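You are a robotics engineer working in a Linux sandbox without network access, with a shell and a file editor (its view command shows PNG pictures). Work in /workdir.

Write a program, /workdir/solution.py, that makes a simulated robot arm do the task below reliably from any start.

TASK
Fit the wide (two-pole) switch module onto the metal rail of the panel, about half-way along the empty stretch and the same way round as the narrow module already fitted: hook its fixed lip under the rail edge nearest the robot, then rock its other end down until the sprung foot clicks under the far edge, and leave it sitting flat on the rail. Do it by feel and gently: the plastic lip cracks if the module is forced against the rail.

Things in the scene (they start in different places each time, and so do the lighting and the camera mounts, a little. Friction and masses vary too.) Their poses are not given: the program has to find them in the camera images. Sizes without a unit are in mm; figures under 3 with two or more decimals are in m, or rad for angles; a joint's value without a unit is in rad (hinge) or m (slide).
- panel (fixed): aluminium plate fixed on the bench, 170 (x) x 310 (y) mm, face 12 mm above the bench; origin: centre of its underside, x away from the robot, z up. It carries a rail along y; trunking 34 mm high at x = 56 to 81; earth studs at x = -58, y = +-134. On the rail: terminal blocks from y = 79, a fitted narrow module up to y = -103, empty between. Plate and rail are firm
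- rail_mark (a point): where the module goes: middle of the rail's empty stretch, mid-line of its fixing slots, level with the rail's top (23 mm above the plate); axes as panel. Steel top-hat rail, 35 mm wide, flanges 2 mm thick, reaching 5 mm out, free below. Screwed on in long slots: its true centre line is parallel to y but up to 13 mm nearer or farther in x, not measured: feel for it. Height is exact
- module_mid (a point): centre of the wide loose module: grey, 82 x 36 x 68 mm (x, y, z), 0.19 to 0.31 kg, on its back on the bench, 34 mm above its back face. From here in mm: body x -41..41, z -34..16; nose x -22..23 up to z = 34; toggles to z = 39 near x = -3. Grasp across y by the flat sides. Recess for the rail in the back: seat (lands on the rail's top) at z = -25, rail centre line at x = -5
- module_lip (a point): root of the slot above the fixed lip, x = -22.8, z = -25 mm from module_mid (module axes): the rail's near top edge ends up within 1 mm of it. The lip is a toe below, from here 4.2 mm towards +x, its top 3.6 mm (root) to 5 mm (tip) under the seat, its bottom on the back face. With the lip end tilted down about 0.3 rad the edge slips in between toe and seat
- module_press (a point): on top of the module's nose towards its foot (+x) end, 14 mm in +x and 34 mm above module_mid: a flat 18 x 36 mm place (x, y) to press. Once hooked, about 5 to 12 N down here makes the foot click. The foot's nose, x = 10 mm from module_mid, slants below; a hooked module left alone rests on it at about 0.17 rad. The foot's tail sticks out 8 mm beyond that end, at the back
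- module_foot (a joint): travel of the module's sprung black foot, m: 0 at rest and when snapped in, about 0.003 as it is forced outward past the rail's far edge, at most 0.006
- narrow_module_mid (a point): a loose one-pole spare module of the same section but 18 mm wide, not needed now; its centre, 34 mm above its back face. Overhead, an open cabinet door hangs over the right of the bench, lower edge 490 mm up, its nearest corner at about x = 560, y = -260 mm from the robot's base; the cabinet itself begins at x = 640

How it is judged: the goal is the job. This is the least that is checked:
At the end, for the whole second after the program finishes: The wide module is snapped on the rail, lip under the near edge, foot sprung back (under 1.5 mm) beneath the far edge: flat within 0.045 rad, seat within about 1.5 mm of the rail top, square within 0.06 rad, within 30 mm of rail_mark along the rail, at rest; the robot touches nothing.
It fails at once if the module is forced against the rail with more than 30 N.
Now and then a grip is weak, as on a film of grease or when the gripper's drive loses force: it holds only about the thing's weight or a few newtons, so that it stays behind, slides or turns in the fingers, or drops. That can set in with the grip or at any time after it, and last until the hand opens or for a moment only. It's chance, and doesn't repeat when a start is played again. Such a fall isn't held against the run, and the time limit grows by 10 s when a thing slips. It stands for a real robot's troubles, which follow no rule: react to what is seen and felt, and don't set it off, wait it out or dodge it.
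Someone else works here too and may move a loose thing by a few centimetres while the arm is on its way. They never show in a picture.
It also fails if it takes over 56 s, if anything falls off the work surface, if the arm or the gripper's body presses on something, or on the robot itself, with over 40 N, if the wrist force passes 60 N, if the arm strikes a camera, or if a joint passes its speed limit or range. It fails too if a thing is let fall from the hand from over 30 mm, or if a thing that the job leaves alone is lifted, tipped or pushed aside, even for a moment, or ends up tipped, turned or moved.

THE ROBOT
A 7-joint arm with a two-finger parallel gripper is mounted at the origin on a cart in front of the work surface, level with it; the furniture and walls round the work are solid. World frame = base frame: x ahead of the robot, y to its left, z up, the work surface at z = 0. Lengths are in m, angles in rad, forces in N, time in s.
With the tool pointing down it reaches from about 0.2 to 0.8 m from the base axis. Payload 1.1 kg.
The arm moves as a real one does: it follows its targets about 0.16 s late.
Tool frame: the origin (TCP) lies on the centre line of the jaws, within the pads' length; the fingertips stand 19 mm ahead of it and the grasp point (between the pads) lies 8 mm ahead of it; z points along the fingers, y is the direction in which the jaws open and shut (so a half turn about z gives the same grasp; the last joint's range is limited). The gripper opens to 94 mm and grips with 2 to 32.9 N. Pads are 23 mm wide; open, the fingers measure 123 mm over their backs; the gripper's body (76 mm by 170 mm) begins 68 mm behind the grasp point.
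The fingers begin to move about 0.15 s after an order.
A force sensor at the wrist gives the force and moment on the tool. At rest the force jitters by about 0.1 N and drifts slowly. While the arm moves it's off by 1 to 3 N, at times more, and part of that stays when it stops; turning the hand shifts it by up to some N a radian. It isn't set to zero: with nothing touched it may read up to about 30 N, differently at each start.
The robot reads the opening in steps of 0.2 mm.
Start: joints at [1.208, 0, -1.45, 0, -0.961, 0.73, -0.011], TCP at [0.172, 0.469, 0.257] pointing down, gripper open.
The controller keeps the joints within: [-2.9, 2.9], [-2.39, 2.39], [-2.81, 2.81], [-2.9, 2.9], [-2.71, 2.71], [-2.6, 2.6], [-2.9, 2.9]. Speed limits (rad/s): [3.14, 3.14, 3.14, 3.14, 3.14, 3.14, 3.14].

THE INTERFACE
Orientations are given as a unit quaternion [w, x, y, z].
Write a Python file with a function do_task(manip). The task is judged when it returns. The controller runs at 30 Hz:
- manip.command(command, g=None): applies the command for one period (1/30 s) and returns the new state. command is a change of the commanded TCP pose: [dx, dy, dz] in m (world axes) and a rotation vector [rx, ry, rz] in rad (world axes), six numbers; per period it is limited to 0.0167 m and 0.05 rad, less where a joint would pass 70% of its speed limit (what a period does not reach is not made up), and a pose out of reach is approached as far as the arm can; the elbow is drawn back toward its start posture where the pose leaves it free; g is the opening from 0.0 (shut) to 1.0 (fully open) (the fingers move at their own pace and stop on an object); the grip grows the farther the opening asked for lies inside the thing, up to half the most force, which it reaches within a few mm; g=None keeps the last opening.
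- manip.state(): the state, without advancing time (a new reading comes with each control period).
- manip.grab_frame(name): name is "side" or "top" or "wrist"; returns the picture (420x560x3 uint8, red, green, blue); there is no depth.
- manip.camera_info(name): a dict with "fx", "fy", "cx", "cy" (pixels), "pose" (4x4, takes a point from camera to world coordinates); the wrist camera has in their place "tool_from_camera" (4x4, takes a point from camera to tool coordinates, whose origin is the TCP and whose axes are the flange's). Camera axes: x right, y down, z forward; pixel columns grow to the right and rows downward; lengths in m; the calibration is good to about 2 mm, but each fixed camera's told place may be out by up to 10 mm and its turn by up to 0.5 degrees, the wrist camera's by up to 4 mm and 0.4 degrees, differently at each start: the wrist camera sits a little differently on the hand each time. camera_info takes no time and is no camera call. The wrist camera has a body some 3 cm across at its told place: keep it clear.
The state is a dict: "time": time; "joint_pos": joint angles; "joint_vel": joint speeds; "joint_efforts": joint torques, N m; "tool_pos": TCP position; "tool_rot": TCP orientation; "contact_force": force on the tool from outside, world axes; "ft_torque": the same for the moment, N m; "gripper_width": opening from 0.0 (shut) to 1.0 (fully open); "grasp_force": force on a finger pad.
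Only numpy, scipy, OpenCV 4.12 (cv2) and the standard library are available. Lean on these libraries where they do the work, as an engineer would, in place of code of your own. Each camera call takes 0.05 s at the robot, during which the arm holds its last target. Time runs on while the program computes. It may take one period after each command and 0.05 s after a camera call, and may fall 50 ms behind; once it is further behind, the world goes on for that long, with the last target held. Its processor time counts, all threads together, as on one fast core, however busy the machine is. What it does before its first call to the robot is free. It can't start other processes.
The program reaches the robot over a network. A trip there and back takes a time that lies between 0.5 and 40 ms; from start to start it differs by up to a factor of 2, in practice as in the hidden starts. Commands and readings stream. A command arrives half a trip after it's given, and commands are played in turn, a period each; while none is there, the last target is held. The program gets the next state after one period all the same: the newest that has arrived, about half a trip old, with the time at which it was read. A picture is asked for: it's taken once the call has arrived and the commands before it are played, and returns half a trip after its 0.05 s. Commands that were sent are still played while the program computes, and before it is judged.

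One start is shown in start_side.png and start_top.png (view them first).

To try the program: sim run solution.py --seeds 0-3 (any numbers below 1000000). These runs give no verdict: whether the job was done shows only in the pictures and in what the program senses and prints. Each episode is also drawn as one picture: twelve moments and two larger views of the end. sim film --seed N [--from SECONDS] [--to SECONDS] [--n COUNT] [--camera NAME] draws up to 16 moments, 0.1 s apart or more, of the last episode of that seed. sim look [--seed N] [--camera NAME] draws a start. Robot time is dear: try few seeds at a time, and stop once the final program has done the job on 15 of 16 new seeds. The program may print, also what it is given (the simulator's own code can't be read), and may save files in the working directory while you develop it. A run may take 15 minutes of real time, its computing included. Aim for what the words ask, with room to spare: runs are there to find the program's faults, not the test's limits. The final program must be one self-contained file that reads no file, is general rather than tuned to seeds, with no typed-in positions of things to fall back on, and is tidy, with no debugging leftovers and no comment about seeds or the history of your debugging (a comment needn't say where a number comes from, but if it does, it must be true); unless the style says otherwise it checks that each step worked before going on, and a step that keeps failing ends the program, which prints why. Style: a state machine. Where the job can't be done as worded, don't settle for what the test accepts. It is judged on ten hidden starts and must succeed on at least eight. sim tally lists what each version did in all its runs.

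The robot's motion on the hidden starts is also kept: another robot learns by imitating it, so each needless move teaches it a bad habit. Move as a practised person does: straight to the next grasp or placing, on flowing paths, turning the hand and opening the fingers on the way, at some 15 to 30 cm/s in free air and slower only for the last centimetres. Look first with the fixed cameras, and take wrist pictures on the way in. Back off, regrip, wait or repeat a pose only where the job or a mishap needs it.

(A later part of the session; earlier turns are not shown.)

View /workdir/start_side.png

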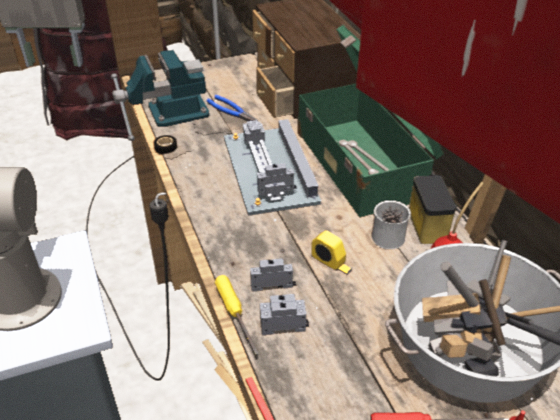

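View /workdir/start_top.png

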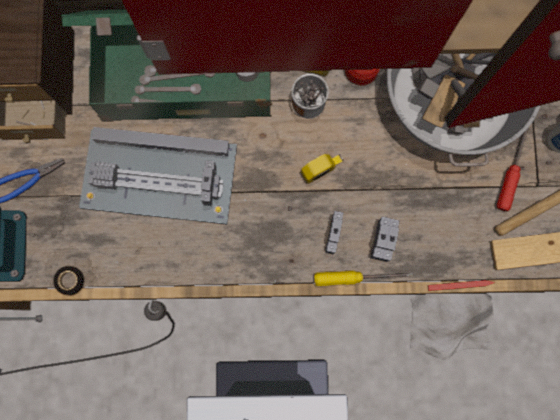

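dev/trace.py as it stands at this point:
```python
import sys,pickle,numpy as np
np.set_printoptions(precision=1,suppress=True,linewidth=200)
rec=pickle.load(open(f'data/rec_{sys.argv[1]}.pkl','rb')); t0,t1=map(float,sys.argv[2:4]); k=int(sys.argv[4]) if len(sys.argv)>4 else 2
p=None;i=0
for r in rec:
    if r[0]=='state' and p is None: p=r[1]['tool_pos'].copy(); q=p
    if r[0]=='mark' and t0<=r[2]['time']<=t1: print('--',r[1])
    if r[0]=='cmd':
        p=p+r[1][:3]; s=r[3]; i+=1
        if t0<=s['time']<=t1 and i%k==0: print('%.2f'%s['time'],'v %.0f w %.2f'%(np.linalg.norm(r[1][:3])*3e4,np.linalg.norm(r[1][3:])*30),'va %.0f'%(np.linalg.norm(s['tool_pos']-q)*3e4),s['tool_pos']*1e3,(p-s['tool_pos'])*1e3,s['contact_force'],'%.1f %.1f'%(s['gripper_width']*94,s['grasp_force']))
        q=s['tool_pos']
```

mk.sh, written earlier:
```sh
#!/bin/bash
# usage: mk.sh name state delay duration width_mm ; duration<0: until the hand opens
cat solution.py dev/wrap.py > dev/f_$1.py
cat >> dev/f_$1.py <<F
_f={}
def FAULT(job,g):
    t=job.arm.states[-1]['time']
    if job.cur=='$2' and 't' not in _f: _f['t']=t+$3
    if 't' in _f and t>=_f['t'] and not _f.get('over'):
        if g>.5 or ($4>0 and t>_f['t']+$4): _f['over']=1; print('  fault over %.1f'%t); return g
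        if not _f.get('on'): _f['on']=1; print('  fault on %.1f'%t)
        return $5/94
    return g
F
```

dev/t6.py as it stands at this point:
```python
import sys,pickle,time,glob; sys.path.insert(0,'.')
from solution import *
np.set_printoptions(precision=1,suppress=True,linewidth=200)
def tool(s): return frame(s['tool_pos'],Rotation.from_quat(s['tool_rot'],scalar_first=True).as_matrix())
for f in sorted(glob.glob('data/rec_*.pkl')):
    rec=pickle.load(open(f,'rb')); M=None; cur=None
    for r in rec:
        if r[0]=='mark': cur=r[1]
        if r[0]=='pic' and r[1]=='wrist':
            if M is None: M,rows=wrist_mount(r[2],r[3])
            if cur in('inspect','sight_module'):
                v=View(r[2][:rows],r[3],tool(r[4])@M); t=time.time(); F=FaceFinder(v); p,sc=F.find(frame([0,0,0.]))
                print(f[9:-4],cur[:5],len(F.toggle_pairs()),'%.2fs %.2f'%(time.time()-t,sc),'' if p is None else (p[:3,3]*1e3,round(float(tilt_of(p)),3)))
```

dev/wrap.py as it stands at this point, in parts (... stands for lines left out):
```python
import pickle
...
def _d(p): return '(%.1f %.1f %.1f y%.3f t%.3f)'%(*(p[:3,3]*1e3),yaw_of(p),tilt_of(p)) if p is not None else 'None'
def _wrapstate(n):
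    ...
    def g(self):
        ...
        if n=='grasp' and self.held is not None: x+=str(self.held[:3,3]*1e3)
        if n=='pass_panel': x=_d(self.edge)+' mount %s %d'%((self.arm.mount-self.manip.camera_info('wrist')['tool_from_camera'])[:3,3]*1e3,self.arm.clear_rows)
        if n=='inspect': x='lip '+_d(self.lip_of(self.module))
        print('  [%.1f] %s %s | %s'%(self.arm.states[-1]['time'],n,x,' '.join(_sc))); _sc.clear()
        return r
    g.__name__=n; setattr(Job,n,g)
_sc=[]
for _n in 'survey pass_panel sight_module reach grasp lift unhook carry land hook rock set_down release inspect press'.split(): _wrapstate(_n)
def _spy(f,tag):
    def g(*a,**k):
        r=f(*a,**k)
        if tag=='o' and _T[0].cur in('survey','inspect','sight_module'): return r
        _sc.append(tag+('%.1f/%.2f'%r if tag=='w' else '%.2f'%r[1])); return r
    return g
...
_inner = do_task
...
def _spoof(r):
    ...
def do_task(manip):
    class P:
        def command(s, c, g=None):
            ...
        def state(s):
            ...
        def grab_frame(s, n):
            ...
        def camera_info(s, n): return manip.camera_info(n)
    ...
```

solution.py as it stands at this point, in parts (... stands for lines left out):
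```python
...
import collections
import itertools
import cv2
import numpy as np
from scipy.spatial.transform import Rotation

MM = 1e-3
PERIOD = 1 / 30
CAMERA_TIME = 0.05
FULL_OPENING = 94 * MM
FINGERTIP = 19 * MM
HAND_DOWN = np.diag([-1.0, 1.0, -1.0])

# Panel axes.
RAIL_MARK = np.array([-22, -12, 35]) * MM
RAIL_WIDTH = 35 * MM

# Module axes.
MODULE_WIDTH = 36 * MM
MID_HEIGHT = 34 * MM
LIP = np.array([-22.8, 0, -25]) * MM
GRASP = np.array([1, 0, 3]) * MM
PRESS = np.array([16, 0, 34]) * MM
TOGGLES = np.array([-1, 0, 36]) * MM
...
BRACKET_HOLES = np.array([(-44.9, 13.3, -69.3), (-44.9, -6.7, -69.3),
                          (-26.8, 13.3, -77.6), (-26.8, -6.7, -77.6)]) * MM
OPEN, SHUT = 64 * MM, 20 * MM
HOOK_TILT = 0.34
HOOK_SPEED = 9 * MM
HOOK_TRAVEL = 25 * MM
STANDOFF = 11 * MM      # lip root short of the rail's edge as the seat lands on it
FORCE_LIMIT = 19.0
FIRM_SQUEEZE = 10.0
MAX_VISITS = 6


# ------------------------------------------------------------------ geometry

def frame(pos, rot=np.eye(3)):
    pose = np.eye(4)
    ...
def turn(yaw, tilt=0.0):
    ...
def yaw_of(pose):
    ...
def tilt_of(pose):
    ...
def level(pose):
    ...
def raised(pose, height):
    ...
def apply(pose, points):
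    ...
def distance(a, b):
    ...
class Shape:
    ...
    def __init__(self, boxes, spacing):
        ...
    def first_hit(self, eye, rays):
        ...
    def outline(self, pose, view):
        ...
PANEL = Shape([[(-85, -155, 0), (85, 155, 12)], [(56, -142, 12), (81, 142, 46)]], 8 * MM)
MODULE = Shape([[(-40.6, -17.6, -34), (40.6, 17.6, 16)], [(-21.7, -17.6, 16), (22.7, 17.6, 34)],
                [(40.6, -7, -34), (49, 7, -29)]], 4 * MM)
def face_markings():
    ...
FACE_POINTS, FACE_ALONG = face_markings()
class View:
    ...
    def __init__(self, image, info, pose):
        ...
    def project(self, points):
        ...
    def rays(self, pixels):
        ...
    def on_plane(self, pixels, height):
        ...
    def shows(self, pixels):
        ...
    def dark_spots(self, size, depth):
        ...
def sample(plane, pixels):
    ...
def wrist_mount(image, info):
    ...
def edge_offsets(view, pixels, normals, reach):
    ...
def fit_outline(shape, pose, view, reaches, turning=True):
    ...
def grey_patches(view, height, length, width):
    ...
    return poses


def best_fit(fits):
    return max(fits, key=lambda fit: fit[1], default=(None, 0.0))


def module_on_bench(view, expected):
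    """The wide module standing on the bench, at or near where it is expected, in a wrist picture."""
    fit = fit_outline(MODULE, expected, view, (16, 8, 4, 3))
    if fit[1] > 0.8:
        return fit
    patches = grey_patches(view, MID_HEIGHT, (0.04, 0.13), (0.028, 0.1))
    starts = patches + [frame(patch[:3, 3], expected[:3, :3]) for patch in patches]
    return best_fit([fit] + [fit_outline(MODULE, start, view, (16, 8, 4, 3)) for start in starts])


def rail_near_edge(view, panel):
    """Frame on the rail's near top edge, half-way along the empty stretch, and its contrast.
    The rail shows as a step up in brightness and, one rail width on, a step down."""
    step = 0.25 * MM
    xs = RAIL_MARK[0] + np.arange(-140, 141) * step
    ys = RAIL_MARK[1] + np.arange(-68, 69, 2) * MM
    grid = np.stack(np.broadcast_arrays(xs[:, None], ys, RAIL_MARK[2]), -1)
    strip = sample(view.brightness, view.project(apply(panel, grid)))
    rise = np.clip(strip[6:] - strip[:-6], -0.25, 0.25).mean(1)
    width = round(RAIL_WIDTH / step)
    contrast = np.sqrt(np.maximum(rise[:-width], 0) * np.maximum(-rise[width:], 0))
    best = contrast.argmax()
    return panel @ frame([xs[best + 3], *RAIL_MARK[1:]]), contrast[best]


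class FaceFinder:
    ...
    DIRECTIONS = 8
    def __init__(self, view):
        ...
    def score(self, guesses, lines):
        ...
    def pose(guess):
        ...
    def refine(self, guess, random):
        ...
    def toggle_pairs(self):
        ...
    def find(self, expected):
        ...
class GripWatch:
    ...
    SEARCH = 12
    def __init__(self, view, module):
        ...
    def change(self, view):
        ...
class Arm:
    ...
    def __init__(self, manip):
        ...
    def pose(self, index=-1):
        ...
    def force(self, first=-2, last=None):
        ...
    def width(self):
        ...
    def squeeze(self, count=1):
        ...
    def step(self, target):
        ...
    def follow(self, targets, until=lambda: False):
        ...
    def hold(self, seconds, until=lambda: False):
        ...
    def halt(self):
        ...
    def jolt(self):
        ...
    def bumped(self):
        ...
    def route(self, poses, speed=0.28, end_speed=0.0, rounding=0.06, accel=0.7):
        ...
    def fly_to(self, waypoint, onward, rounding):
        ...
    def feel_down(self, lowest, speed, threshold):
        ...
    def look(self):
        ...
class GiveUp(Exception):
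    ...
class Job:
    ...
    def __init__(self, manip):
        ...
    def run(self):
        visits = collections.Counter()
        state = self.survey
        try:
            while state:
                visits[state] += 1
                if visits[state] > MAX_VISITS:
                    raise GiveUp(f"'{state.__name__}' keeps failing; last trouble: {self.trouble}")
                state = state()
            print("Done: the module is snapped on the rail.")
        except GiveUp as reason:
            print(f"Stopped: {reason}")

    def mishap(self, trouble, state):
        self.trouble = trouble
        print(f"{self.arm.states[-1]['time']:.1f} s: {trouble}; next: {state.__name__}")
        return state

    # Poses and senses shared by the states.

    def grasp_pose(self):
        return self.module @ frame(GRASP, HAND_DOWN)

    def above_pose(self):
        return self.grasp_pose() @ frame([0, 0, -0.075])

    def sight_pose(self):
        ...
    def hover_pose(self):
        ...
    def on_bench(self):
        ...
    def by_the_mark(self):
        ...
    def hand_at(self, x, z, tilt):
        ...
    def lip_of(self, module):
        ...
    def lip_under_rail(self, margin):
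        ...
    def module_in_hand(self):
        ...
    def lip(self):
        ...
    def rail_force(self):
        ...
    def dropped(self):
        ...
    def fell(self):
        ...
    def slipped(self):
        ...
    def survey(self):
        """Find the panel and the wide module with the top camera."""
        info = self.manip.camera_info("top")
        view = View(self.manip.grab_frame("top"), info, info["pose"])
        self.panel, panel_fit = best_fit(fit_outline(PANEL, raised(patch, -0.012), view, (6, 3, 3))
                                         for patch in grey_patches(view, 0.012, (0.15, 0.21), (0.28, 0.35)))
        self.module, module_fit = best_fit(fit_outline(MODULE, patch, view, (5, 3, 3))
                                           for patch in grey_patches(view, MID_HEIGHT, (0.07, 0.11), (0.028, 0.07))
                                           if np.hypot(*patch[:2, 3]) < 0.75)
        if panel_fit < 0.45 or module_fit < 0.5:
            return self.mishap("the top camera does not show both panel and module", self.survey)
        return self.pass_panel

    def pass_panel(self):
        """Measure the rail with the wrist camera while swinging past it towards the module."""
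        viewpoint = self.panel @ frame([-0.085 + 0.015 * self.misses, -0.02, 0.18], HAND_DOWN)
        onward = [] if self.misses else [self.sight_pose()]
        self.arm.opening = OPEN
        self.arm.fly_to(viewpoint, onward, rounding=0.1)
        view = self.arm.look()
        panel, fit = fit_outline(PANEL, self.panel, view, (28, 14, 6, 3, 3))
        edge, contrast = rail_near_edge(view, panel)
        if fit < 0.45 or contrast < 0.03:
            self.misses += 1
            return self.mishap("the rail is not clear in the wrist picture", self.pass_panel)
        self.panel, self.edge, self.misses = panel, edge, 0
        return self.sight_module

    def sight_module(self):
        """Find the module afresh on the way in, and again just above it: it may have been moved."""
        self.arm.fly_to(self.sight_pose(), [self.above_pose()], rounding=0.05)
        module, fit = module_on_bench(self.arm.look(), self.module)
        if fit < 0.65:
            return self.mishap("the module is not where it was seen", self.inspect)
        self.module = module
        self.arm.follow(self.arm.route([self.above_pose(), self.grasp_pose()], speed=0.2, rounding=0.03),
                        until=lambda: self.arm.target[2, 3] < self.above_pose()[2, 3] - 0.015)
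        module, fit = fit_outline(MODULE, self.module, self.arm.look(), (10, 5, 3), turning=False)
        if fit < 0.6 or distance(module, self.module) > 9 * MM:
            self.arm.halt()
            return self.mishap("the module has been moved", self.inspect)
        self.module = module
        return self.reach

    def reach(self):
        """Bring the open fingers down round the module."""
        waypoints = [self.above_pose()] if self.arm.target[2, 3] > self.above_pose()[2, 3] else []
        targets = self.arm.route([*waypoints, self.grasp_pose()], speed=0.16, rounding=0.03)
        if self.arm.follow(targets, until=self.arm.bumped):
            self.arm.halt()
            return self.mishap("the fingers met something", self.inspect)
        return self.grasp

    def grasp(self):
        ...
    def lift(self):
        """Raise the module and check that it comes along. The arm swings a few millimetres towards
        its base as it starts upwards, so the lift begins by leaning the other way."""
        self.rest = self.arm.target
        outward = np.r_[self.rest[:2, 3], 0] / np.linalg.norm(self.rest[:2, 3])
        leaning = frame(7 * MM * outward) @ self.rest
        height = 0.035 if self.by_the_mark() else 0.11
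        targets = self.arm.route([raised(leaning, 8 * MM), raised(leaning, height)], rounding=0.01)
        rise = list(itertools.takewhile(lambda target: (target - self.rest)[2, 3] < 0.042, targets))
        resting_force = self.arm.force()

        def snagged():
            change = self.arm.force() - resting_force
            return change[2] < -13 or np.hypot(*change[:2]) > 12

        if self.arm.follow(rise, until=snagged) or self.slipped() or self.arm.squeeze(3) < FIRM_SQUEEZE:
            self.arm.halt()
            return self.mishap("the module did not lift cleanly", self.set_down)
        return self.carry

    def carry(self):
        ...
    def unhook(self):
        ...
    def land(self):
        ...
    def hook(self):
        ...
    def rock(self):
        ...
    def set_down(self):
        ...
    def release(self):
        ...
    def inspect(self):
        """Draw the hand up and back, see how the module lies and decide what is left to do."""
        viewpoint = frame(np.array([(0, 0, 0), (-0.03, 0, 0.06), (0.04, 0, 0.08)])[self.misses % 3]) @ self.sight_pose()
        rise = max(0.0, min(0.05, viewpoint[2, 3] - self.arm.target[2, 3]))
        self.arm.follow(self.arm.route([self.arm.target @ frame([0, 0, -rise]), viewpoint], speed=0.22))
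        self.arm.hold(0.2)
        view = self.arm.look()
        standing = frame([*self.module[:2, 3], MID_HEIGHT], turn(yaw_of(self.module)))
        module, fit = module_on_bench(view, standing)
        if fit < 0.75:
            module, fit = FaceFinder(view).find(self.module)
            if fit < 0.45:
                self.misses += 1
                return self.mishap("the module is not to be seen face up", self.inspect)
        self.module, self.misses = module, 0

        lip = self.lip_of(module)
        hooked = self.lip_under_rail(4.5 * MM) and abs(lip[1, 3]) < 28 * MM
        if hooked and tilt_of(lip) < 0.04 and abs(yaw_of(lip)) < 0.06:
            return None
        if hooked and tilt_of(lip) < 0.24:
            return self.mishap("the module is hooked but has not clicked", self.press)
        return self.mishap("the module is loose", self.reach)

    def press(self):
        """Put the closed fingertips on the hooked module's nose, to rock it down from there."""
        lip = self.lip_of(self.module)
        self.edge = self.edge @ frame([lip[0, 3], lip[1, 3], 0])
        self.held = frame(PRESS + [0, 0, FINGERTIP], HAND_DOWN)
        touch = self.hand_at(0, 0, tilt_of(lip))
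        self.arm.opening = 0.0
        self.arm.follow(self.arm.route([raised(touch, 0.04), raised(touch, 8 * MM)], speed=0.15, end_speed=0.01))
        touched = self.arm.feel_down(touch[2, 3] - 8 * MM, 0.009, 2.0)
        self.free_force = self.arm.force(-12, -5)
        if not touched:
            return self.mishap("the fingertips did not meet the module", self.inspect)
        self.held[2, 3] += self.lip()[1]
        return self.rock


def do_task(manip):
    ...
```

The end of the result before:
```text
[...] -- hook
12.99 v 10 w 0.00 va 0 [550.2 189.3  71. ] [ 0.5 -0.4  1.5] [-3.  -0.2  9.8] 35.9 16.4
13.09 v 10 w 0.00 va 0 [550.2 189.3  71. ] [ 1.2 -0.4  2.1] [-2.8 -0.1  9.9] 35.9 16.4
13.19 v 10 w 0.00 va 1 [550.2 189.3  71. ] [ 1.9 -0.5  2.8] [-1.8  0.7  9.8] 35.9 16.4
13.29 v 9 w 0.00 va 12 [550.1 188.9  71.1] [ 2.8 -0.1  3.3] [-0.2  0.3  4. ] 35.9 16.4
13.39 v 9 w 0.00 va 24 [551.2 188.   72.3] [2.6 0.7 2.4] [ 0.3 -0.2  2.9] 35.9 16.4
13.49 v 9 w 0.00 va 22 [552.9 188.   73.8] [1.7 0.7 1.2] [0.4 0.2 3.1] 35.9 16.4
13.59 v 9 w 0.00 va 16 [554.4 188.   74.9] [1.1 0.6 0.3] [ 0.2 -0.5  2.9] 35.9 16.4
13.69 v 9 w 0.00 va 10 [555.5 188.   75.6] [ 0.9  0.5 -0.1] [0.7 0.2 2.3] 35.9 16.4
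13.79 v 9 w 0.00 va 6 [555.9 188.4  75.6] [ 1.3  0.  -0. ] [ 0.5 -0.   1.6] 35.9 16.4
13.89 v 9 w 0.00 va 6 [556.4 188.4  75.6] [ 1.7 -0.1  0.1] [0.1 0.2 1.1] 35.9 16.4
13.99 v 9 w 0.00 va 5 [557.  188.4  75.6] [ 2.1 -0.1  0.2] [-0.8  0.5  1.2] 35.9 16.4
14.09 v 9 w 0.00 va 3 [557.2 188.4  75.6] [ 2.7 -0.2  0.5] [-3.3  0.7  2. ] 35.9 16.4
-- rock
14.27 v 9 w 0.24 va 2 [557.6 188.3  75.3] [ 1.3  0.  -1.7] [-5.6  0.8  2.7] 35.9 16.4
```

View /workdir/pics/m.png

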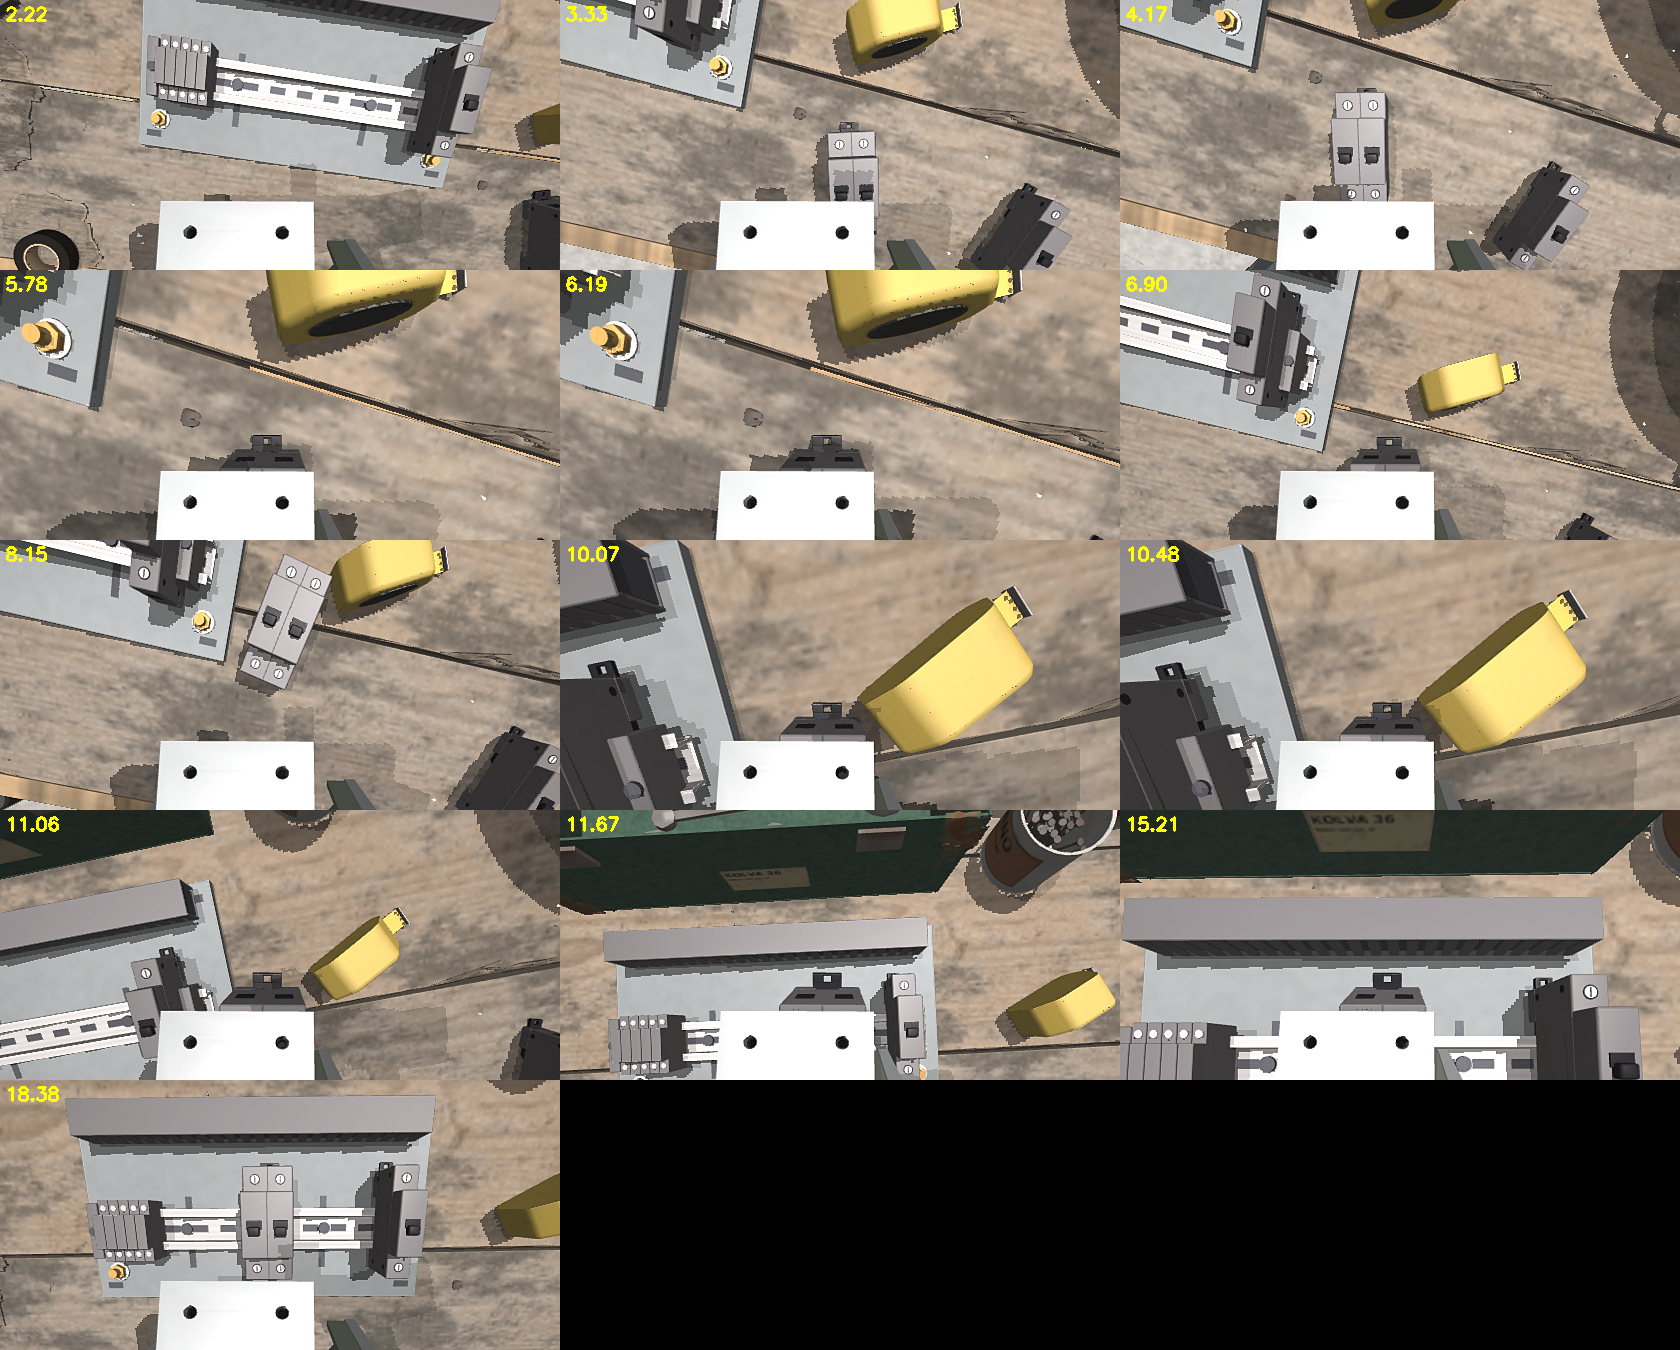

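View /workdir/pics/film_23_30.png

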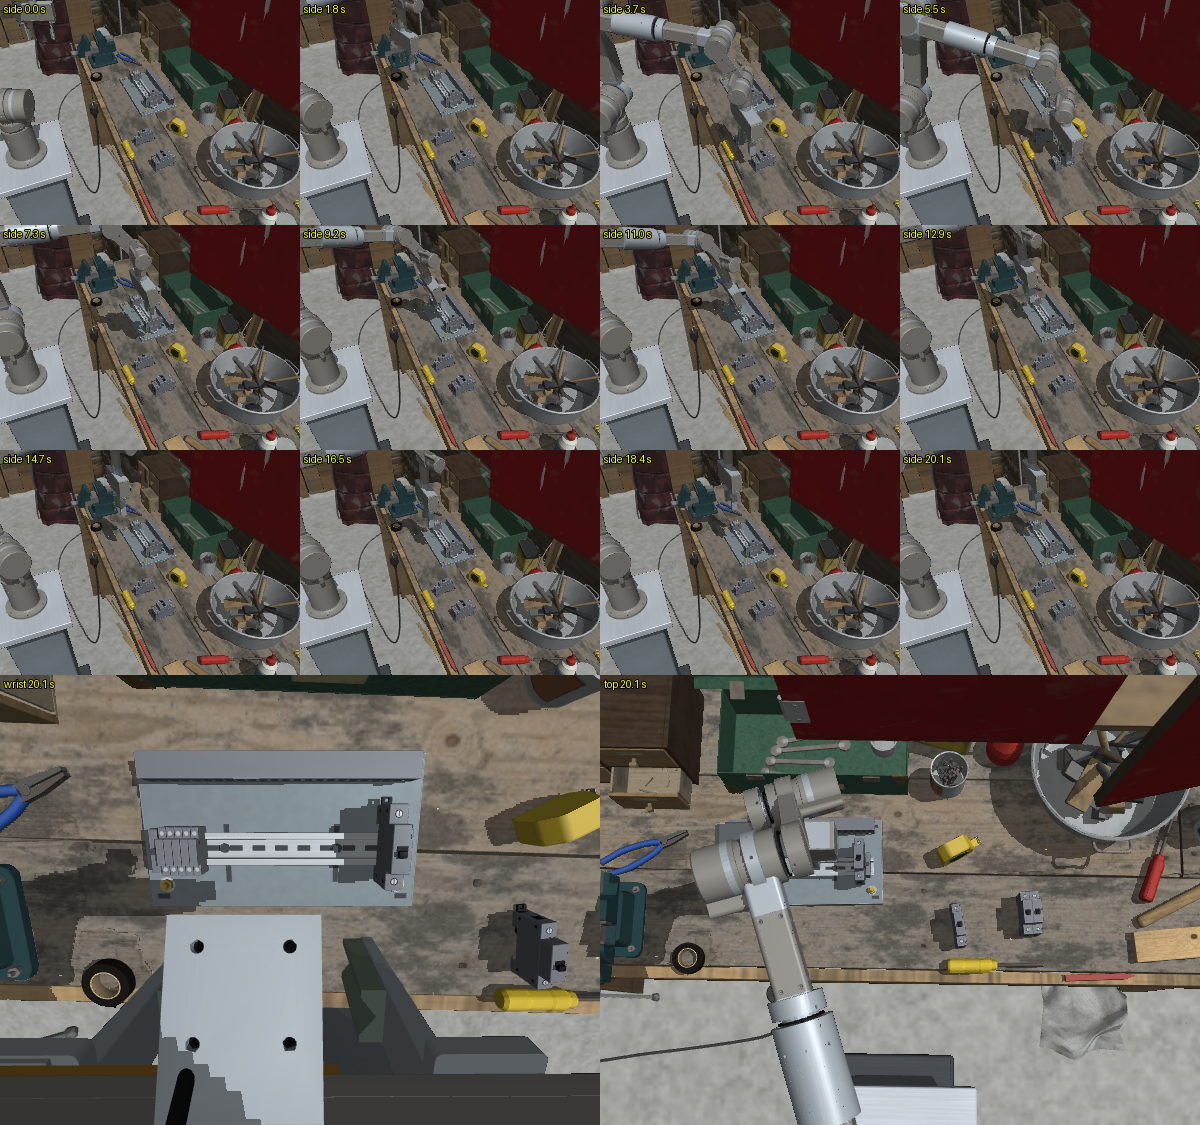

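```bash
cd /workdir; python3 - <<'E'
s=open('solution.py').read()
def rep(a,b):
    global s
    assert s.count(a)==1,a
    s=s.replace(a,b)
def block(a,b,new):
    global s
    i=s.index(a); j=s.index(b,i); s=s[:i]+new+s[j:]
block("def module_on_bench","def rail_near_edge",'''def panel_from_above(view):
    return best_fit(fit_outline(PANEL, raised(patch, -PLATE_HEIGHT), view, (6, 3, 3))
                    for patch in grey_patches(view, PLATE_HEIGHT, (0.15, 0.21), (0.28, 0.35)))


def module_from_above(view):
    return best_fit(fit_outline(MODULE, patch, view, (5, 3, 3))
                    for patch in grey_patches(view, MID_HEIGHT, (0.07, 0.11), (0.028, 0.07))
                    if np.hypot(*patch[:2, 3]) < REACH)


def module_on_bench(view, expected):
    """The wide module standing on the bench, at or near where it is expected, in a wrist picture."""
    def starts():
        yield expected
        for patch in grey_patches(view, MID_HEIGHT, (0.04, 0.13), (0.028, 0.1)):
            yield frame(patch[:3, 3], expected[:3, :3])
            yield patch
        for angle in np.arange(8) * np.pi / 4:
            yield frame([0.025 * np.cos(angle), 0.025 * np.sin(angle), 0]) @ expected

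    fits = []
    for start in starts():
        fits.append(fit_outline(MODULE, start, view, (16, 12, 8, 4, 3, 3)))
        if fits[-1][1] > 0.85:
            break
    return best_fit(fits)


''')
rep("RAIL_WIDTH = 35 * MM\n","RAIL_WIDTH = 35 * MM\nPLATE_HEIGHT = 12 * MM\n")
rep("FINGERTIP = 19 * MM\n","FINGERTIP = 19 * MM\nREACH = 0.75\n")
block("""        info = self.manip.camera_info("top")
        view = View(self.manip.grab""","        if panel_fit < 0.45","""        view = self.top_view()
        self.panel, panel_fit = panel_from_above(view)
        self.module, module_fit = module_from_above(view)
""")
rep("""    def grasp_pose(self""","""    def top_view(self):
        info = self.manip.camera_info("top")
        return View(self.manip.grab_frame("top"), info, info["pose"])

    def grasp_pose(self""")
rep("""                self.misses += 1
                return self.mishap("the module is not to be seen face up", self.inspect)""","""                return self.mishap("the module is not to be seen face up", self.search)""")
rep("""    def press(self):""","""    def search(self):
        \"\"\"Ask the top camera where a lost module has got to, or else choose another viewpoint.\"\"\"
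        module, fit = module_from_above(self.top_view())
        if fit > 0.75 and distance(module, self.module) > 0.02:
            self.module, self.misses = module, 0
        else:
            self.misses += 1
        return self.inspect

    def press(self):""")
block("        rise = list(itertools.takewhile","            self.arm.halt()\n            return self.mishap(\"the module did not lift",'''        resting_force = self.arm.force()

        def snagged():
            change = self.arm.force() - resting_force
            return change[2] < -13 or np.hypot(*change[:2]) > 12

        self.arm.follow(targets + targets[-1:] * 10,
                        until=lambda: snagged() or (self.arm.pose() - self.rest)[2, 3] > 18 * MM)
        if snagged() or self.slipped() or self.arm.squeeze(3) < FIRM_SQUEEZE:
''')
rep("        if fit < 0.65:\n","        if fit < 0.7:\n")
rep("""        viewpoint = frame(np.array([(0, 0, 0), (-0.03, 0, 0.06), (0.04, 0, 0.08)])[self.misses % 3]) @ self.sight_pose()
""","""        viewpoint = frame(VIEW_SHIFTS[self.misses % len(VIEW_SHIFTS)]) @ self.sight_pose()
""")
rep("MAX_VISITS = 6","VIEW_SHIFTS = [(0, 0, 0), (-0.04, 0, 0.05), (0.05, 0, 0.05)]\nMAX_VISITS = 6")
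open('solution.py','w').write(s)
E
sed -i "s/inspect press'/inspect search press'/; s/in('survey','inspect'/in('survey','search','inspect'/" dev/wrap.py
cat > dev/t7.py <<'E'
import sys,pickle,time,glob; sys.path.insert(0,'.')
from solution import *
from scipy.spatial.transform import Slerp
np.set_printoptions(precision=1,suppress=True,linewidth=200)
def tool(s): return frame(s['tool_pos'],Rotation.from_quat(s['tool_rot'],scalar_first=True).as_matrix())
rng=np.random.default_rng(0)
for f in sorted(glob.glob('data/rec_*.pkl')):
    rec=pickle.load(open(f,'rb')); P=[(j,r) for j,r in enumerate(rec) if r[0]=='pic']
    top=View(P[0][1][2],P[0][1][3],P[0][1][3]['pose']); m0,_=module_from_above(top)
    M,rows=wrist_mount(P[1][1][2],P[1][1][3]); j,r=P[2]; a=[x for x in rec[:j] if x[0]=='cmd'][-1][-1]
    sh=1-.05/(r[4]['time']-a['time']); T=tool(a); T[:3,3]+=sh*(tool(r[4])-T)[:3,3]
    v=View(r[2][:rows],r[3],T@M); t=time.time(); m,sc=module_on_bench(v,m0); dt=time.time()-t
    res=[]
    for k in range(20):
        an=rng.uniform(0,7); d=rng.uniform(.01,.055); e=frame(m[:3,3]+[d*np.cos(an),d*np.sin(an),0],turn(yaw_of(m)+rng.uniform(-.25,.25)))
        q,s=module_on_bench(v,e); res.append((distance(q,m)*1e3,abs(yaw_of(q)-yaw_of(m)),s))
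    res=np.array(res); print(f[9:-4],'%.2f %.3fs'%(sc,dt),'worst %.1fmm %.3frad min score %.2f'%(res[:,0].max(),res[:,1].max(),res[:,2].min()))
E
python3 dev/t7.py; dev/mk.sh E lift 0 -1 36.8; sim run dev/f_E.py --seeds 33
```

```text
20208 0.87 0.004s worst 0.0mm 0.000rad min score 0.87
264.206 0.99 0.004s worst 0.0mm 0.000rad min score 0.97
31685 0.91 0.009s worst 0.0mm 0.001rad min score 0.91
38205 0.88 0.004s worst 0.0mm 0.000rad min score 0.88
46062 1.00 0.004s worst 0.2mm 0.001rad min score 0.98
5006 1.00 0.004s worst 0.0mm 0.001rad min score 0.98
50445 0.99 0.004s worst 0.5mm 0.001rad min score 0.92
50651 0.98 0.004s worst 0.0mm 0.000rad min score 0.98
53001 0.97 0.005s worst 16.2mm 0.020rad min score 0.53
58601 0.86 0.039s worst 0.3mm 0.015rad min score 0.84
68634 0.99 0.016s worst 0.0mm 0.000rad min score 0.99
85282 0.85 0.047s worst 0.2mm 0.016rad min score 0.84
87315 0.97 0.004s worst 0.0mm 0.000rad min score 0.97
90513 1.00 0.005s worst 0.2mm 0.009rad min score 0.98
90671 1.00 0.004s worst 0.1mm 0.009rad min score 0.94
90859 0.99 0.016s worst 0.0mm 0.000rad min score 0.99
95588 0.85 0.004s worst 0.1mm 0.001rad min score 0.85
99753 1.00 0.004s worst 0.0mm 0.001rad min score 0.99
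seed 33: ran (20.74 s, 0.37 s of it while the program computed)
  peaks (forces smoothed over 0.04 s; joint_speed as a share of its limit): {'wrist_N': 10.43, 'joint_speed': 0.21}; upsets: ['module was moved 18 mm at 2.8 s']
  printed:
      [0.0] survey (444.6 -125.8 34.0 y-0.278 t0.000)(588.5 197.5 0.0 y-0.086 t0.000) | b0.99 b1.00
      [2.0] pass_panel (548.1 189.2 35.0 y-0.084 t0.000) mount [ 4.9  1.1 -0.5] 190 | o0.89 r0.18
      [3.7] sight_module (462.8 -120.5 34.0 y-0.274 t0.000) | b0.99 m0.99
      [4.2] reach (462.8 -120.5 34.0 y-0.274 t0.000) | 
      [4.7] grasp (463.2 -118.9 34.0 y-0.274 t0.000)[1.6 0.  4.7] | o1.00
      fault on 4.7
    5.3 s: the module did not lift cleanly; next: set_down
      [5.3] lift  | w3.2/0.52
      [7.1] set_down  | 
      fault over 7.1
      [7.4] release  | 
    8.6 s: the module is loose; next: reach
      [8.6] inspect lip (-81.0 -309.2 -26.0 y-0.192 t0.000) | b0.98 m0.98
      [9.7] reach (463.2 -118.3 34.0 y-0.277 t0.000) | 
      [10.2] grasp (463.9 -117.1 34.0 y-0.277 t0.000)[1.2 0.  4.7] | o0.97
      [10.8] lift  | w0.0/0.97
      [12.9] carry  | w0.0/0.97 w0.0/0.95
      [14.2] land lip [-10.7  -4.7] F [-2.6  5.9] peak 7.0 | 
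      [15.9] hook lip [-0.5  0.8] F [-6.1 -2. ] peak 8.5 | w0.0/0.93
      [17.6] rock lip [ 1.  -0.4] F [-6.5 10.6] peak 13.6 | 
      [17.9] release  | 
      [19.1] inspect lip (1.2 2.6 -2.3 y0.000 t0.023) | b0.31 m0.31 b0.74
    Done: the module is snapped on the rail.
    rec 50445
seed 33 drawn, picture: /workdir/pics/film_27_33.png
1 run
```

```bash
cd /workdir; python3 - <<'E'
s=open('solution.py').read()
s=s.replace('''            print("Done: the module is snapped on the rail.")
''','''            lip = self.lip_of(self.module)
            x, y, z = lip[:3, 3] / MM
            print(f"Done: the module is on the rail, tilt {tilt_of(lip):.3f} rad, skew {yaw_of(lip):.3f} rad, "
                  f"lip {x:.1f} mm from the edge and {z:.1f} mm over it, {y:.1f} mm from the mark.")
''')
open('solution.py','w').write(s)
E
sed -n '/^class GiveUp/,$p' solution.py; python3 -m pyflakes solution.py; awk 'length>120' solution.py
```

```text
class GiveUp(Exception):
    """The job cannot go on; the message says why."""


class Job:
    """Each state is a method that returns the next state, or None once the module is fitted."""

    def __init__(self, manip):
        self.manip = manip
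        self.arm = Arm(manip)
        self.panel = None       # poses in the world
        self.edge = None
        self.module = None
        self.held = None        # the tool's pose in the module's axes
        self.watch = None
        self.rest = None        # hand pose at which a slipping module can be put down
        self.free_force = None  # wrist reading just before the rail is touched
        self.standoff = STANDOFF
        self.misses = 0
        self.trouble = "none"

    def run(self):
        visits = collections.Counter()
        state = self.survey
        try:
            while state:
                visits[state] += 1
                if visits[state] > MAX_VISITS:
                    raise GiveUp(f"'{state.__name__}' keeps failing; last trouble: {self.trouble}")
                state = state()
            lip = self.lip_of(self.module)
            x, y, z = lip[:3, 3] / MM
            print(f"Done: the module is on the rail, tilt {tilt_of(lip):.3f} rad, skew {yaw_of(lip):.3f} rad, "
                  f"lip {x:.1f} mm from the edge and {z:.1f} mm over it, {y:.1f} mm from the mark.")
        except GiveUp as reason:
            print(f"Stopped: {reason}")

    def mishap(self, trouble, state):
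        self.trouble = trouble
        print(f"{self.arm.states[-1]['time']:.1f} s: {trouble}; next: {state.__name__}")
        return state

    # Poses and senses shared by the states.

    def top_view(self):
        info = self.manip.camera_info("top")
        return View(self.manip.grab_frame("top"), info, info["pose"])

    def grasp_pose(self):
        return self.module @ frame(GRASP, HAND_DOWN)

    def above_pose(self):
        return self.grasp_pose() @ frame([0, 0, -0.075])

    def sight_pose(self):
        """Hand pose from which the wrist camera sees the whole module."""
        return level(self.module) @ frame([-0.06, 0, 0.11], HAND_DOWN)

    def hover_pose(self):
        return self.hand_at(-self.standoff, 4 * MM, HOOK_TILT)

    def on_bench(self):
        return self.module[2, 3] < MID_HEIGHT + 3 * MM

    def by_the_mark(self):
        return distance(self.rest, self.hover_pose()) < 0.05

    def hand_at(self, x, z, tilt):
        """Hand pose that puts the lip's root at (x, z) from the rail's near edge."""
        return self.edge @ frame([x, 0, z], turn(0, tilt)) @ frame(-LIP) @ self.held

    def lip_of(self, module):
        return np.linalg.inv(self.edge) @ module @ frame(LIP)

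    def lip_under_rail(self, margin):
        """Whether the module, as last seen, has its lip's root within `margin` of the rail's edge."""
        x, _, z = self.lip_of(self.module)[:3, 3]
        return abs(x) < margin and abs(z) < 5 * MM

    def module_in_hand(self):
        return self.arm.pose() @ np.linalg.inv(self.held)

    def lip(self):
        """Measured (x, z) of the held lip's root from the rail's near edge."""
        return self.lip_of(self.module_in_hand())[[0, 2], 3]

    def rail_force(self):
        """(x, z) force of the rail on the module."""
        return (self.edge[:3, :3].T @ (self.arm.force() - self.free_force))[[0, 2]]

    def dropped(self):
        return self.arm.width() < MODULE_WIDTH - 5 * MM

    def fell(self):
        self.module = level(self.module_in_hand())
        self.module[2, 3] = MID_HEIGHT
        return self.mishap("the module fell out of the fingers", self.release)

    def slipped(self):
        shift, likeness = self.watch.change(self.arm.look())
        return shift > 2.9 or likeness < 0.6 or self.dropped()

    # States.

    def survey(self):
        """Find the panel and the wide module with the top camera."""
        view = self.top_view()
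        self.panel, panel_fit = panel_from_above(view)
        self.module, module_fit = module_from_above(view)
        if panel_fit < 0.45 or module_fit < 0.5:
            return self.mishap("the top camera does not show both panel and module", self.survey)
        return self.pass_panel

    def pass_panel(self):
        """Measure the rail with the wrist camera while swinging past it towards the module."""
        viewpoint = self.panel @ frame([-0.085 + 0.015 * self.misses, -0.02, 0.18], HAND_DOWN)
        onward = [] if self.misses else [self.sight_pose()]
        self.arm.opening = OPEN
        self.arm.fly_to(viewpoint, onward, rounding=0.1)
        view = self.arm.look()
        panel, fit = fit_outline(PANEL, self.panel, view, (28, 14, 6, 3, 3))
        edge, contrast = rail_near_edge(view, panel)
        if fit < 0.45 or contrast < 0.03:
            self.misses += 1
            return self.mishap("the rail is not clear in the wrist picture", self.pass_panel)
        self.panel, self.edge, self.misses = panel, edge, 0
        return self.sight_module

    def sight_module(self):
        """Find the module afresh on the way in, and again just above it: it may have been moved."""
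        self.arm.fly_to(self.sight_pose(), [self.above_pose()], rounding=0.05)
        module, fit = module_on_bench(self.arm.look(), self.module)
        if fit < 0.7:
            return self.mishap("the module is not where it was seen", self.inspect)
        self.module = module
        self.arm.follow(self.arm.route([self.above_pose(), self.grasp_pose()], speed=0.2, rounding=0.03),
                        until=lambda: self.arm.target[2, 3] < self.above_pose()[2, 3] - 0.015)
        module, fit = fit_outline(MODULE, self.module, self.arm.look(), (10, 5, 3), turning=False)
        if fit < 0.6 or distance(module, self.module) > 9 * MM:
            self.arm.halt()
            return self.mishap("the module has been moved", self.inspect)
        self.module = module
        return self.reach

    def reach(self):
        """Bring the open fingers down round the module."""
        waypoints = [self.above_pose()] if self.arm.target[2, 3] > self.above_pose()[2, 3] else []
        targets = self.arm.route([*waypoints, self.grasp_pose()], speed=0.16, rounding=0.03)
        if self.arm.follow(targets, until=self.arm.bumped):
            self.arm.halt()
            return self.mishap("the fingers met something", self.inspect)
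        return self.grasp

    def grasp(self):
        """Close the fingers and note how the module sits in them."""
        self.arm.opening = SHUT
        self.arm.hold(0.9, until=lambda: self.arm.squeeze() > 14)
        self.arm.hold(0.07)
        if abs(self.arm.width() - MODULE_WIDTH) > 3 * MM:
            return self.mishap("the fingers did not close on the module's sides", self.release)
        if self.arm.squeeze() < FIRM_SQUEEZE:
            self.release()
            return self.mishap("the grip is weak", self.grasp)
        view = self.arm.look()
        module, fit = fit_outline(MODULE, self.module, view, (8, 4, 3), turning=False)
        if fit > 0.7 and self.on_bench():
            self.module = module
        x, _, z = apply(np.linalg.inv(self.module), self.arm.pose()[:3, 3])
        self.held = frame([x, 0, z], HAND_DOWN)
        self.watch = GripWatch(view, self.module_in_hand())
        return self.unhook if self.lip_under_rail(9 * MM) else self.lift

    def lift(self):
        """Raise the module and check that it comes along. The arm swings a few millimetres towards
        its base as it starts upwards, so the lift begins by leaning the other way."""
        self.rest = self.arm.target
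        outward = np.r_[self.rest[:2, 3], 0] / np.linalg.norm(self.rest[:2, 3])
        leaning = frame(7 * MM * outward) @ self.rest
        height = 0.035 if self.by_the_mark() else 0.11
        targets = self.arm.route([raised(leaning, 8 * MM), raised(leaning, height)], rounding=0.01)
        resting_force = self.arm.force()

        def snagged():
            change = self.arm.force() - resting_force
            return change[2] < -13 or np.hypot(*change[:2]) > 12

        self.arm.follow(targets + targets[-1:] * 10,
                        until=lambda: snagged() or (self.arm.pose() - self.rest)[2, 3] > 18 * MM)
        if snagged() or self.slipped() or self.arm.squeeze(3) < FIRM_SQUEEZE:
            self.arm.halt()
            return self.mishap("the module did not lift cleanly", self.set_down)
        return self.carry

    def carry(self):
        """Swing over the parts in between and come down tilted, checking the grip on the way."""
        hover = self.hover_pose()
        if self.by_the_mark():
            legs = [self.arm.route([raised(hover, 0.025), hover], speed=0.15, end_speed=0.01)]
        else:
            summit = frame([*self.arm.target[:2, 3], max(self.rest[2, 3] + 0.11, hover[2, 3] + 0.08)], self.rest[:3, :3])
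            targets = self.arm.route([summit, raised(hover, 0.09), hover], end_speed=0.01)
            descent = np.argmax([distance(target, hover) < 0.06 for target in targets])
            legs = np.split(np.array(targets), [descent // 2, descent])
        self.rest = raised(hover, -0.009)
        for leg in legs:
            cut_short = self.arm.follow(leg, until=lambda: self.dropped() or self.arm.bumped())
            if self.dropped():
                return self.fell()
            if cut_short:
                self.arm.halt()
                return self.mishap("the module caught on something", self.set_down)
            if leg is not legs[-1] and self.slipped():
                return self.mishap("the module slipped in the fingers", self.set_down)
        return self.land

    def unhook(self):
        """Draw a module whose lip may be partly under the rail's edge straight back from it."""
        if self.arm.follow(self.arm.route([self.hand_at(-self.standoff, -1 * MM, HOOK_TILT)], speed=0.015),
                           until=self.arm.bumped):
            self.arm.halt()
            return self.mishap("the module is caught on the rail", self.release)
        return self.land if abs(self.lip_of(self.module)[1, 3]) < 0.02 else self.lift

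    def land(self):
        """Lower the tilted module until its seat rests on the rail's near edge."""
        touched = self.arm.feel_down(self.hand_at(-self.standoff, -13 * MM, HOOK_TILT)[2, 3], 0.009, 2.0)
        self.free_force = self.arm.force(-12, -5)
        height = self.lip()[1]
        self.arm.halt()
        self.module = self.module_in_hand()
        if touched and -8 * MM < height < 3 * MM:
            return self.hook
        if self.slipped():
            return self.mishap("the module slipped as it met the rail", self.release)
        self.standoff += 6 * MM if height > 0 else -6 * MM
        return self.mishap("the seat did not land on the rail's edge", self.lift)

    def hook(self):
        """Slide up along the seat until the rail's edge is felt at the root of the lip."""
        along = np.array([np.cos(HOOK_TILT), np.sin(HOOK_TILT)])
        normal = np.array([-along[1], along[0]])
        spot = self.lip() + [0, 1 * MM]
        for _ in range(round(HOOK_TRAVEL / HOOK_SPEED / PERIOD)):
            self.arm.step(self.hand_at(*spot, HOOK_TILT))
            force = self.rail_force()
            stopped = -force @ along > 3.5 + 0.4 * abs(force @ normal)
            if stopped or np.linalg.norm(force) > FORCE_LIMIT:
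                break
            give = np.clip((force @ normal - 1.0) * 0.7 * MM, -0.004, 0.004)
            spot += (along * HOOK_SPEED + normal * give) * PERIOD
        self.module = self.module_in_hand()
        if not stopped or self.slipped():
            self.arm.halt()
            return self.mishap("the lip found no firm stop", self.release)
        # At the stop the lip's root is level with the rail's top: any excess is creep in the fingers.
        height = self.lip()[1]
        self.held[2, 3] += height - np.clip(height, -0.5 * MM, 1 * MM)
        return self.rock

    def rock(self):
        """Turn the module flat about its lip, keeping it pushed home and bearing down for the click."""
        gripping = not self.dropped()
        tilt = tilt_of(self.lip_of(self.arm.target @ np.linalg.inv(self.held)))
        flat_height = self.hand_at(0, 0, 0)[2, 3]
        spot = self.lip() + np.array([1.0, -1.5]) * MM
        for elapsed in np.arange(0, 4, PERIOD):
            force, height = self.rail_force(), self.arm.pose()[2, 3] - flat_height
            level_hand = tilt_of(self.lip_of(self.module_in_hand())) < 0.015 or not gripping
            seated = level_hand and height < 0.7 * MM and force[1] > 8
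            if seated or height < -4 * MM or np.linalg.norm(force) > FORCE_LIMIT:
                break
            bear = np.interp(tilt, [0.15, 0.27], [9, 3]) + np.clip(6 * (elapsed - 1.7), 0, 5)
            tilt = max(0.0, tilt - 0.24 * PERIOD * np.clip((bear + 5 - force[1]) / 3, 0, 1))
            spot += np.clip((force - [-3, bear]) * 0.6 * MM, -0.004, 0.005) * PERIOD
            self.arm.step(self.hand_at(*spot, tilt))
        self.arm.halt()
        self.module = self.module_in_hand()
        return self.release

    def set_down(self):
        """Rest a badly held module on the bench or the rail, whichever is at hand, to take a new grip."""
        if np.linalg.norm((self.arm.target - self.rest)[:2, 3]) > 0.04:
            over = raised(self.rest, 0.13)
            waypoints = [raised(self.arm.target, (over - self.arm.target)[2, 3]), over, raised(self.rest, 0.04)]
        else:
            waypoints = [raised(self.rest, np.clip((self.arm.target - self.rest)[2, 3], 0.005, 0.04))]
        if self.arm.follow(self.arm.route(waypoints, end_speed=0.012), until=self.dropped):
            return self.fell()
        self.module = self.rest @ np.linalg.inv(self.held)
        self.arm.feel_down(self.rest[2, 3], 0.025 if self.on_bench() else 0.012, 3.5)
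        self.arm.halt()
        return self.release

    def release(self):
        """Open the fingers."""
        self.arm.opening = OPEN
        if self.arm.width() > MODULE_WIDTH - 5 * MM:
            self.arm.hold(0.8, until=lambda: self.arm.width() > OPEN - 10 * MM)
        return self.inspect

    def inspect(self):
        """Draw the hand up and back, see how the module lies and decide what is left to do."""
        viewpoint = frame(VIEW_SHIFTS[self.misses % len(VIEW_SHIFTS)]) @ self.sight_pose()
        rise = max(0.0, min(0.05, viewpoint[2, 3] - self.arm.target[2, 3]))
        self.arm.follow(self.arm.route([self.arm.target @ frame([0, 0, -rise]), viewpoint], speed=0.22))
        self.arm.hold(0.2)
        view = self.arm.look()
        standing = frame([*self.module[:2, 3], MID_HEIGHT], turn(yaw_of(self.module)))
        module, fit = module_on_bench(view, standing)
        if fit < 0.75:
            module, fit = FaceFinder(view).find(self.module)
            if fit < 0.45:
                return self.mishap("the module is not to be seen face up", self.search)
        self.module, self.misses = module, 0

        lip = self.lip_of(module)
        hooked = self.lip_under_rail(4.5 * MM) and abs(lip[1, 3]) < 28 * MM
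        if hooked and tilt_of(lip) < 0.04 and abs(yaw_of(lip)) < 0.06:
            return None
        if hooked and tilt_of(lip) < 0.24:
            return self.mishap("the module is hooked but has not clicked", self.press)
        return self.mishap("the module is loose", self.reach)

    def search(self):
        """Ask the top camera where a lost module has got to, or else choose another viewpoint."""
        module, fit = module_from_above(self.top_view())
        if fit > 0.75 and distance(module, self.module) > 0.02:
            self.module, self.misses = module, 0
        else:
            self.misses += 1
        return self.inspect

    def press(self):
        """Put the closed fingertips on the hooked module's nose, to rock it down from there."""
        lip = self.lip_of(self.module)
        self.edge = self.edge @ frame([lip[0, 3], lip[1, 3], 0])
        self.held = frame(PRESS + [0, 0, FINGERTIP], HAND_DOWN)
        touch = self.hand_at(0, 0, tilt_of(lip))
        self.arm.opening = 0.0
        self.arm.follow(self.arm.route([raised(touch, 0.04), raised(touch, 8 * MM)], speed=0.15, end_speed=0.01))
        touched = self.arm.feel_down(touch[2, 3] - 8 * MM, 0.009, 2.0)
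        self.free_force = self.arm.force(-12, -5)
        if not touched:
            return self.mishap("the fingertips did not meet the module", self.inspect)
        self.held[2, 3] += self.lip()[1]
        return self.rock


def do_task(manip):
    Job(manip).run()
            summit = frame([*self.arm.target[:2, 3], max(self.rest[2, 3] + 0.11, hover[2, 3] + 0.08)], self.rest[:3, :3])
```

```bash
cd /workdir; python3 dev/trace.py 85282 16 17.6 2; python3 - <<'E'
s=open('solution.py').read()
def rep(a,b):
    global s
    assert s.count(a)==1,a
    s=s.replace(a,b)
rep("""            summit = frame([*self.arm.target[:2, 3], max(self.rest[2, 3] + 0.11, hover[2, 3] + 0.08)], self.rest[:3, :3])
""","""            summit = self.arm.target.copy()
            summit[2, 3] = max(self.rest[2, 3] + 0.11, hover[2, 3] + 0.08)
""")
rep("""        waypoints = [self.above_pose()] if""","""        self.arm.opening = OPEN
        waypoints = [self.above_pose()] if""")
rep("""        self.edge = self.edge @ frame([lip[0, 3], lip[1, 3], 0])
        self.held = frame(PRESS + [0, 0, FINGERTIP], HAND_DOWN)
        touch = self.hand_at(0, 0, tilt_of(lip))
""","""        self.held = frame(PRESS + [0, lip[1, 3], FINGERTIP], HAND_DOWN)
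        touch = self.hand_at(lip[0, 3], 0, tilt_of(lip))
""")
rep("""            self.release()
            return self.mishap("the grip is weak\"""","""            self.open_fingers()
            return self.mishap("the grip is weak\"""")
rep('''        """Open the fingers."""
        self.arm.opening = OPEN
        if self.arm.width() > MODULE_WIDTH - 5 * MM:
            self.arm.hold(0.8, until=lambda: self.arm.width() > OPEN - 10 * MM)
        return self.inspect''','''        """Let go of the module."""
        self.open_fingers()
        return self.inspect''')
rep("""    def fell(self):""","""    def open_fingers(self):
        self.arm.opening = OPEN
        if not self.empty_handed():
            self.arm.hold(0.8, until=lambda: self.arm.width() > OPEN - 10 * MM)

    def fell(self):""")
s=s.replace("dropped","empty_handed")
rep("# Poses and senses shared by the states.","# Poses, senses and small acts shared by the states.")
rep("""        self.panel = None       # poses in the world
        self.edge = None
        self.module = None
""","""        self.panel = None
        self.edge = None        # frame on the rail's near top edge, at the mark
        self.module = None      # the wide module as last seen or felt
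""")
rep("""        self.misses = 0
        self.trouble""","""        self.misses = 0         # looks in a row that showed nothing usable
        self.trouble""")
open('solution.py','w').write(s)
E
awk 'length>120' solution.py
```

```text
16.06 v 9 w 0.00 va 7 [564.9 188.6 117.7] [-0.4 -0.5 -2.5] [ 1.2 -1.3  5.5] 0.5 1.0
-- rock
16.12 v 78 w 0.24 va 5 [565.2 188.7 117.6] [ 1.8 -0.7 -1.8] [ 1.2 -2.1  6.1] 0.5 1.4
16.19 v 24 w 0.24 va 12 [565.7 188.8 117.3] [ 2.7 -0.9 -2.2] [ 2.9 -3.  11.2] 0.5 3.8
16.26 v 23 w 0.24 va 26 [567.3 189.4 116.6] [ 2.6 -1.6 -2. ] [ 4.2 -3.2 13.9] 0.5 5.1
16.32 v 23 w 0.24 va 22 [568.5 189.8 116.3] [ 2.9 -2.1 -2.1] [ 3.  -2.5 12.8] 0.5 4.4
16.39 v 23 w 0.24 va 32 [570.3 190.5 115.8] [ 2.6 -2.9 -2. ] [ 4.1 -4.  10.8] 0.5 3.2
16.46 v 24 w 0.24 va 32 [572.3 190.9 115.1] [ 2.1 -3.4 -1.9] [ 4.5 -3.4 11.3] 0.5 3.6
16.52 v 24 w 0.24 va 30 [574.2 191.1 114.3] [ 1.7 -3.7 -1.7] [ 4.4 -3.  10.1] 0.5 3.3
16.59 v 25 w 0.24 va 28 [574.3 191.2 113.1] [ 3.1 -3.9 -1.2] [ 2.3 -2.7 14.4] 0.5 5.2
16.66 v 22 w 0.24 va 12 [575.  191.3 113. ] [ 3.8 -4.1 -1.6] [-0.1 -2.6 15. ] 0.5 6.0
16.73 v 13 w 0.15 va 26 [576.5 191.3 113. ] [ 3.3 -4.1 -2. ] [-1.4 -2.7 17.5] 0.5 6.9
16.79 v 3 w 0.00 va 29 [578.4 191.3 113. ] [ 1.6 -4.1 -1.8] [-0.4 -2.9 18.9] 0.5 7.6
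16.86 v 4 w 0.00 va 20 [580.  191.1 113. ] [ 0.  -4.  -1.5] [-0.9 -2.3 20.1] 0.5 8.2
16.93 v 5 w 0.00 va 2 [580.2 191.1 112.9] [-0.2 -4.  -1.1] [-1.6 -2.6 20.3] 0.5 8.3
16.99 v 5 w 0.00 va 1 [580.3 191.1 112.9] [-0.2 -3.9 -0.8] [-1.4 -2.2 19.1] 0.5 7.7
17.06 v 4 w 0.00 va 1 [580.2 191.1 112.9] [-0.2 -4.  -0.6] [-0.7 -2.1 17.6] 0.5 7.0
17.12 v 3 w 0.00 va 1 [580.2 191.1 112.9] [-0.1 -4.  -0.4] [-0.4 -2.  16.7] 0.5 6.5
17.19 v 7 w 0.08 va 1 [580.1 191.1 112.9] [ 0.3 -4.  -0.4] [-0.  -1.9 15.7] 0.5 6.1
17.26 v 14 w 0.16 va 1 [580.1 191.1 112.9] [ 1.1 -4.  -0.6] [ 0.  -1.8 15. ] 0.5 5.6
17.32 v 15 w 0.17 va 2 [580.1 191.1 112.9] [ 2.1 -4.1 -0.9] [-0.1 -2.  14.4] 0.5 5.5
17.39 v 1 w 0.00 va 5 [580.4 191.1 112.8] [ 1.9 -4.1 -0.8] [-0.4 -2.3 15.3] 0.5 6.0
17.46 v 2 w 0.00 va 6 [580.8 191.  112.7] [ 1.5 -4.  -0.5] [-1.7 -2.  17.7] 0.5 7.1
17.52 v 129 w 0.00 va 2 [581.  191.  112.6] [-0.1  0.   0. ] [-2.2 -2.  17.9] 0.5 7.2
-- release
-- inspect
17.59 v 39 w 0.00 va 2 [581.  191.1 112.7] [-0.1 -0.   1.7] [-2.  -2.5 17.3] 0.5 6.7
```

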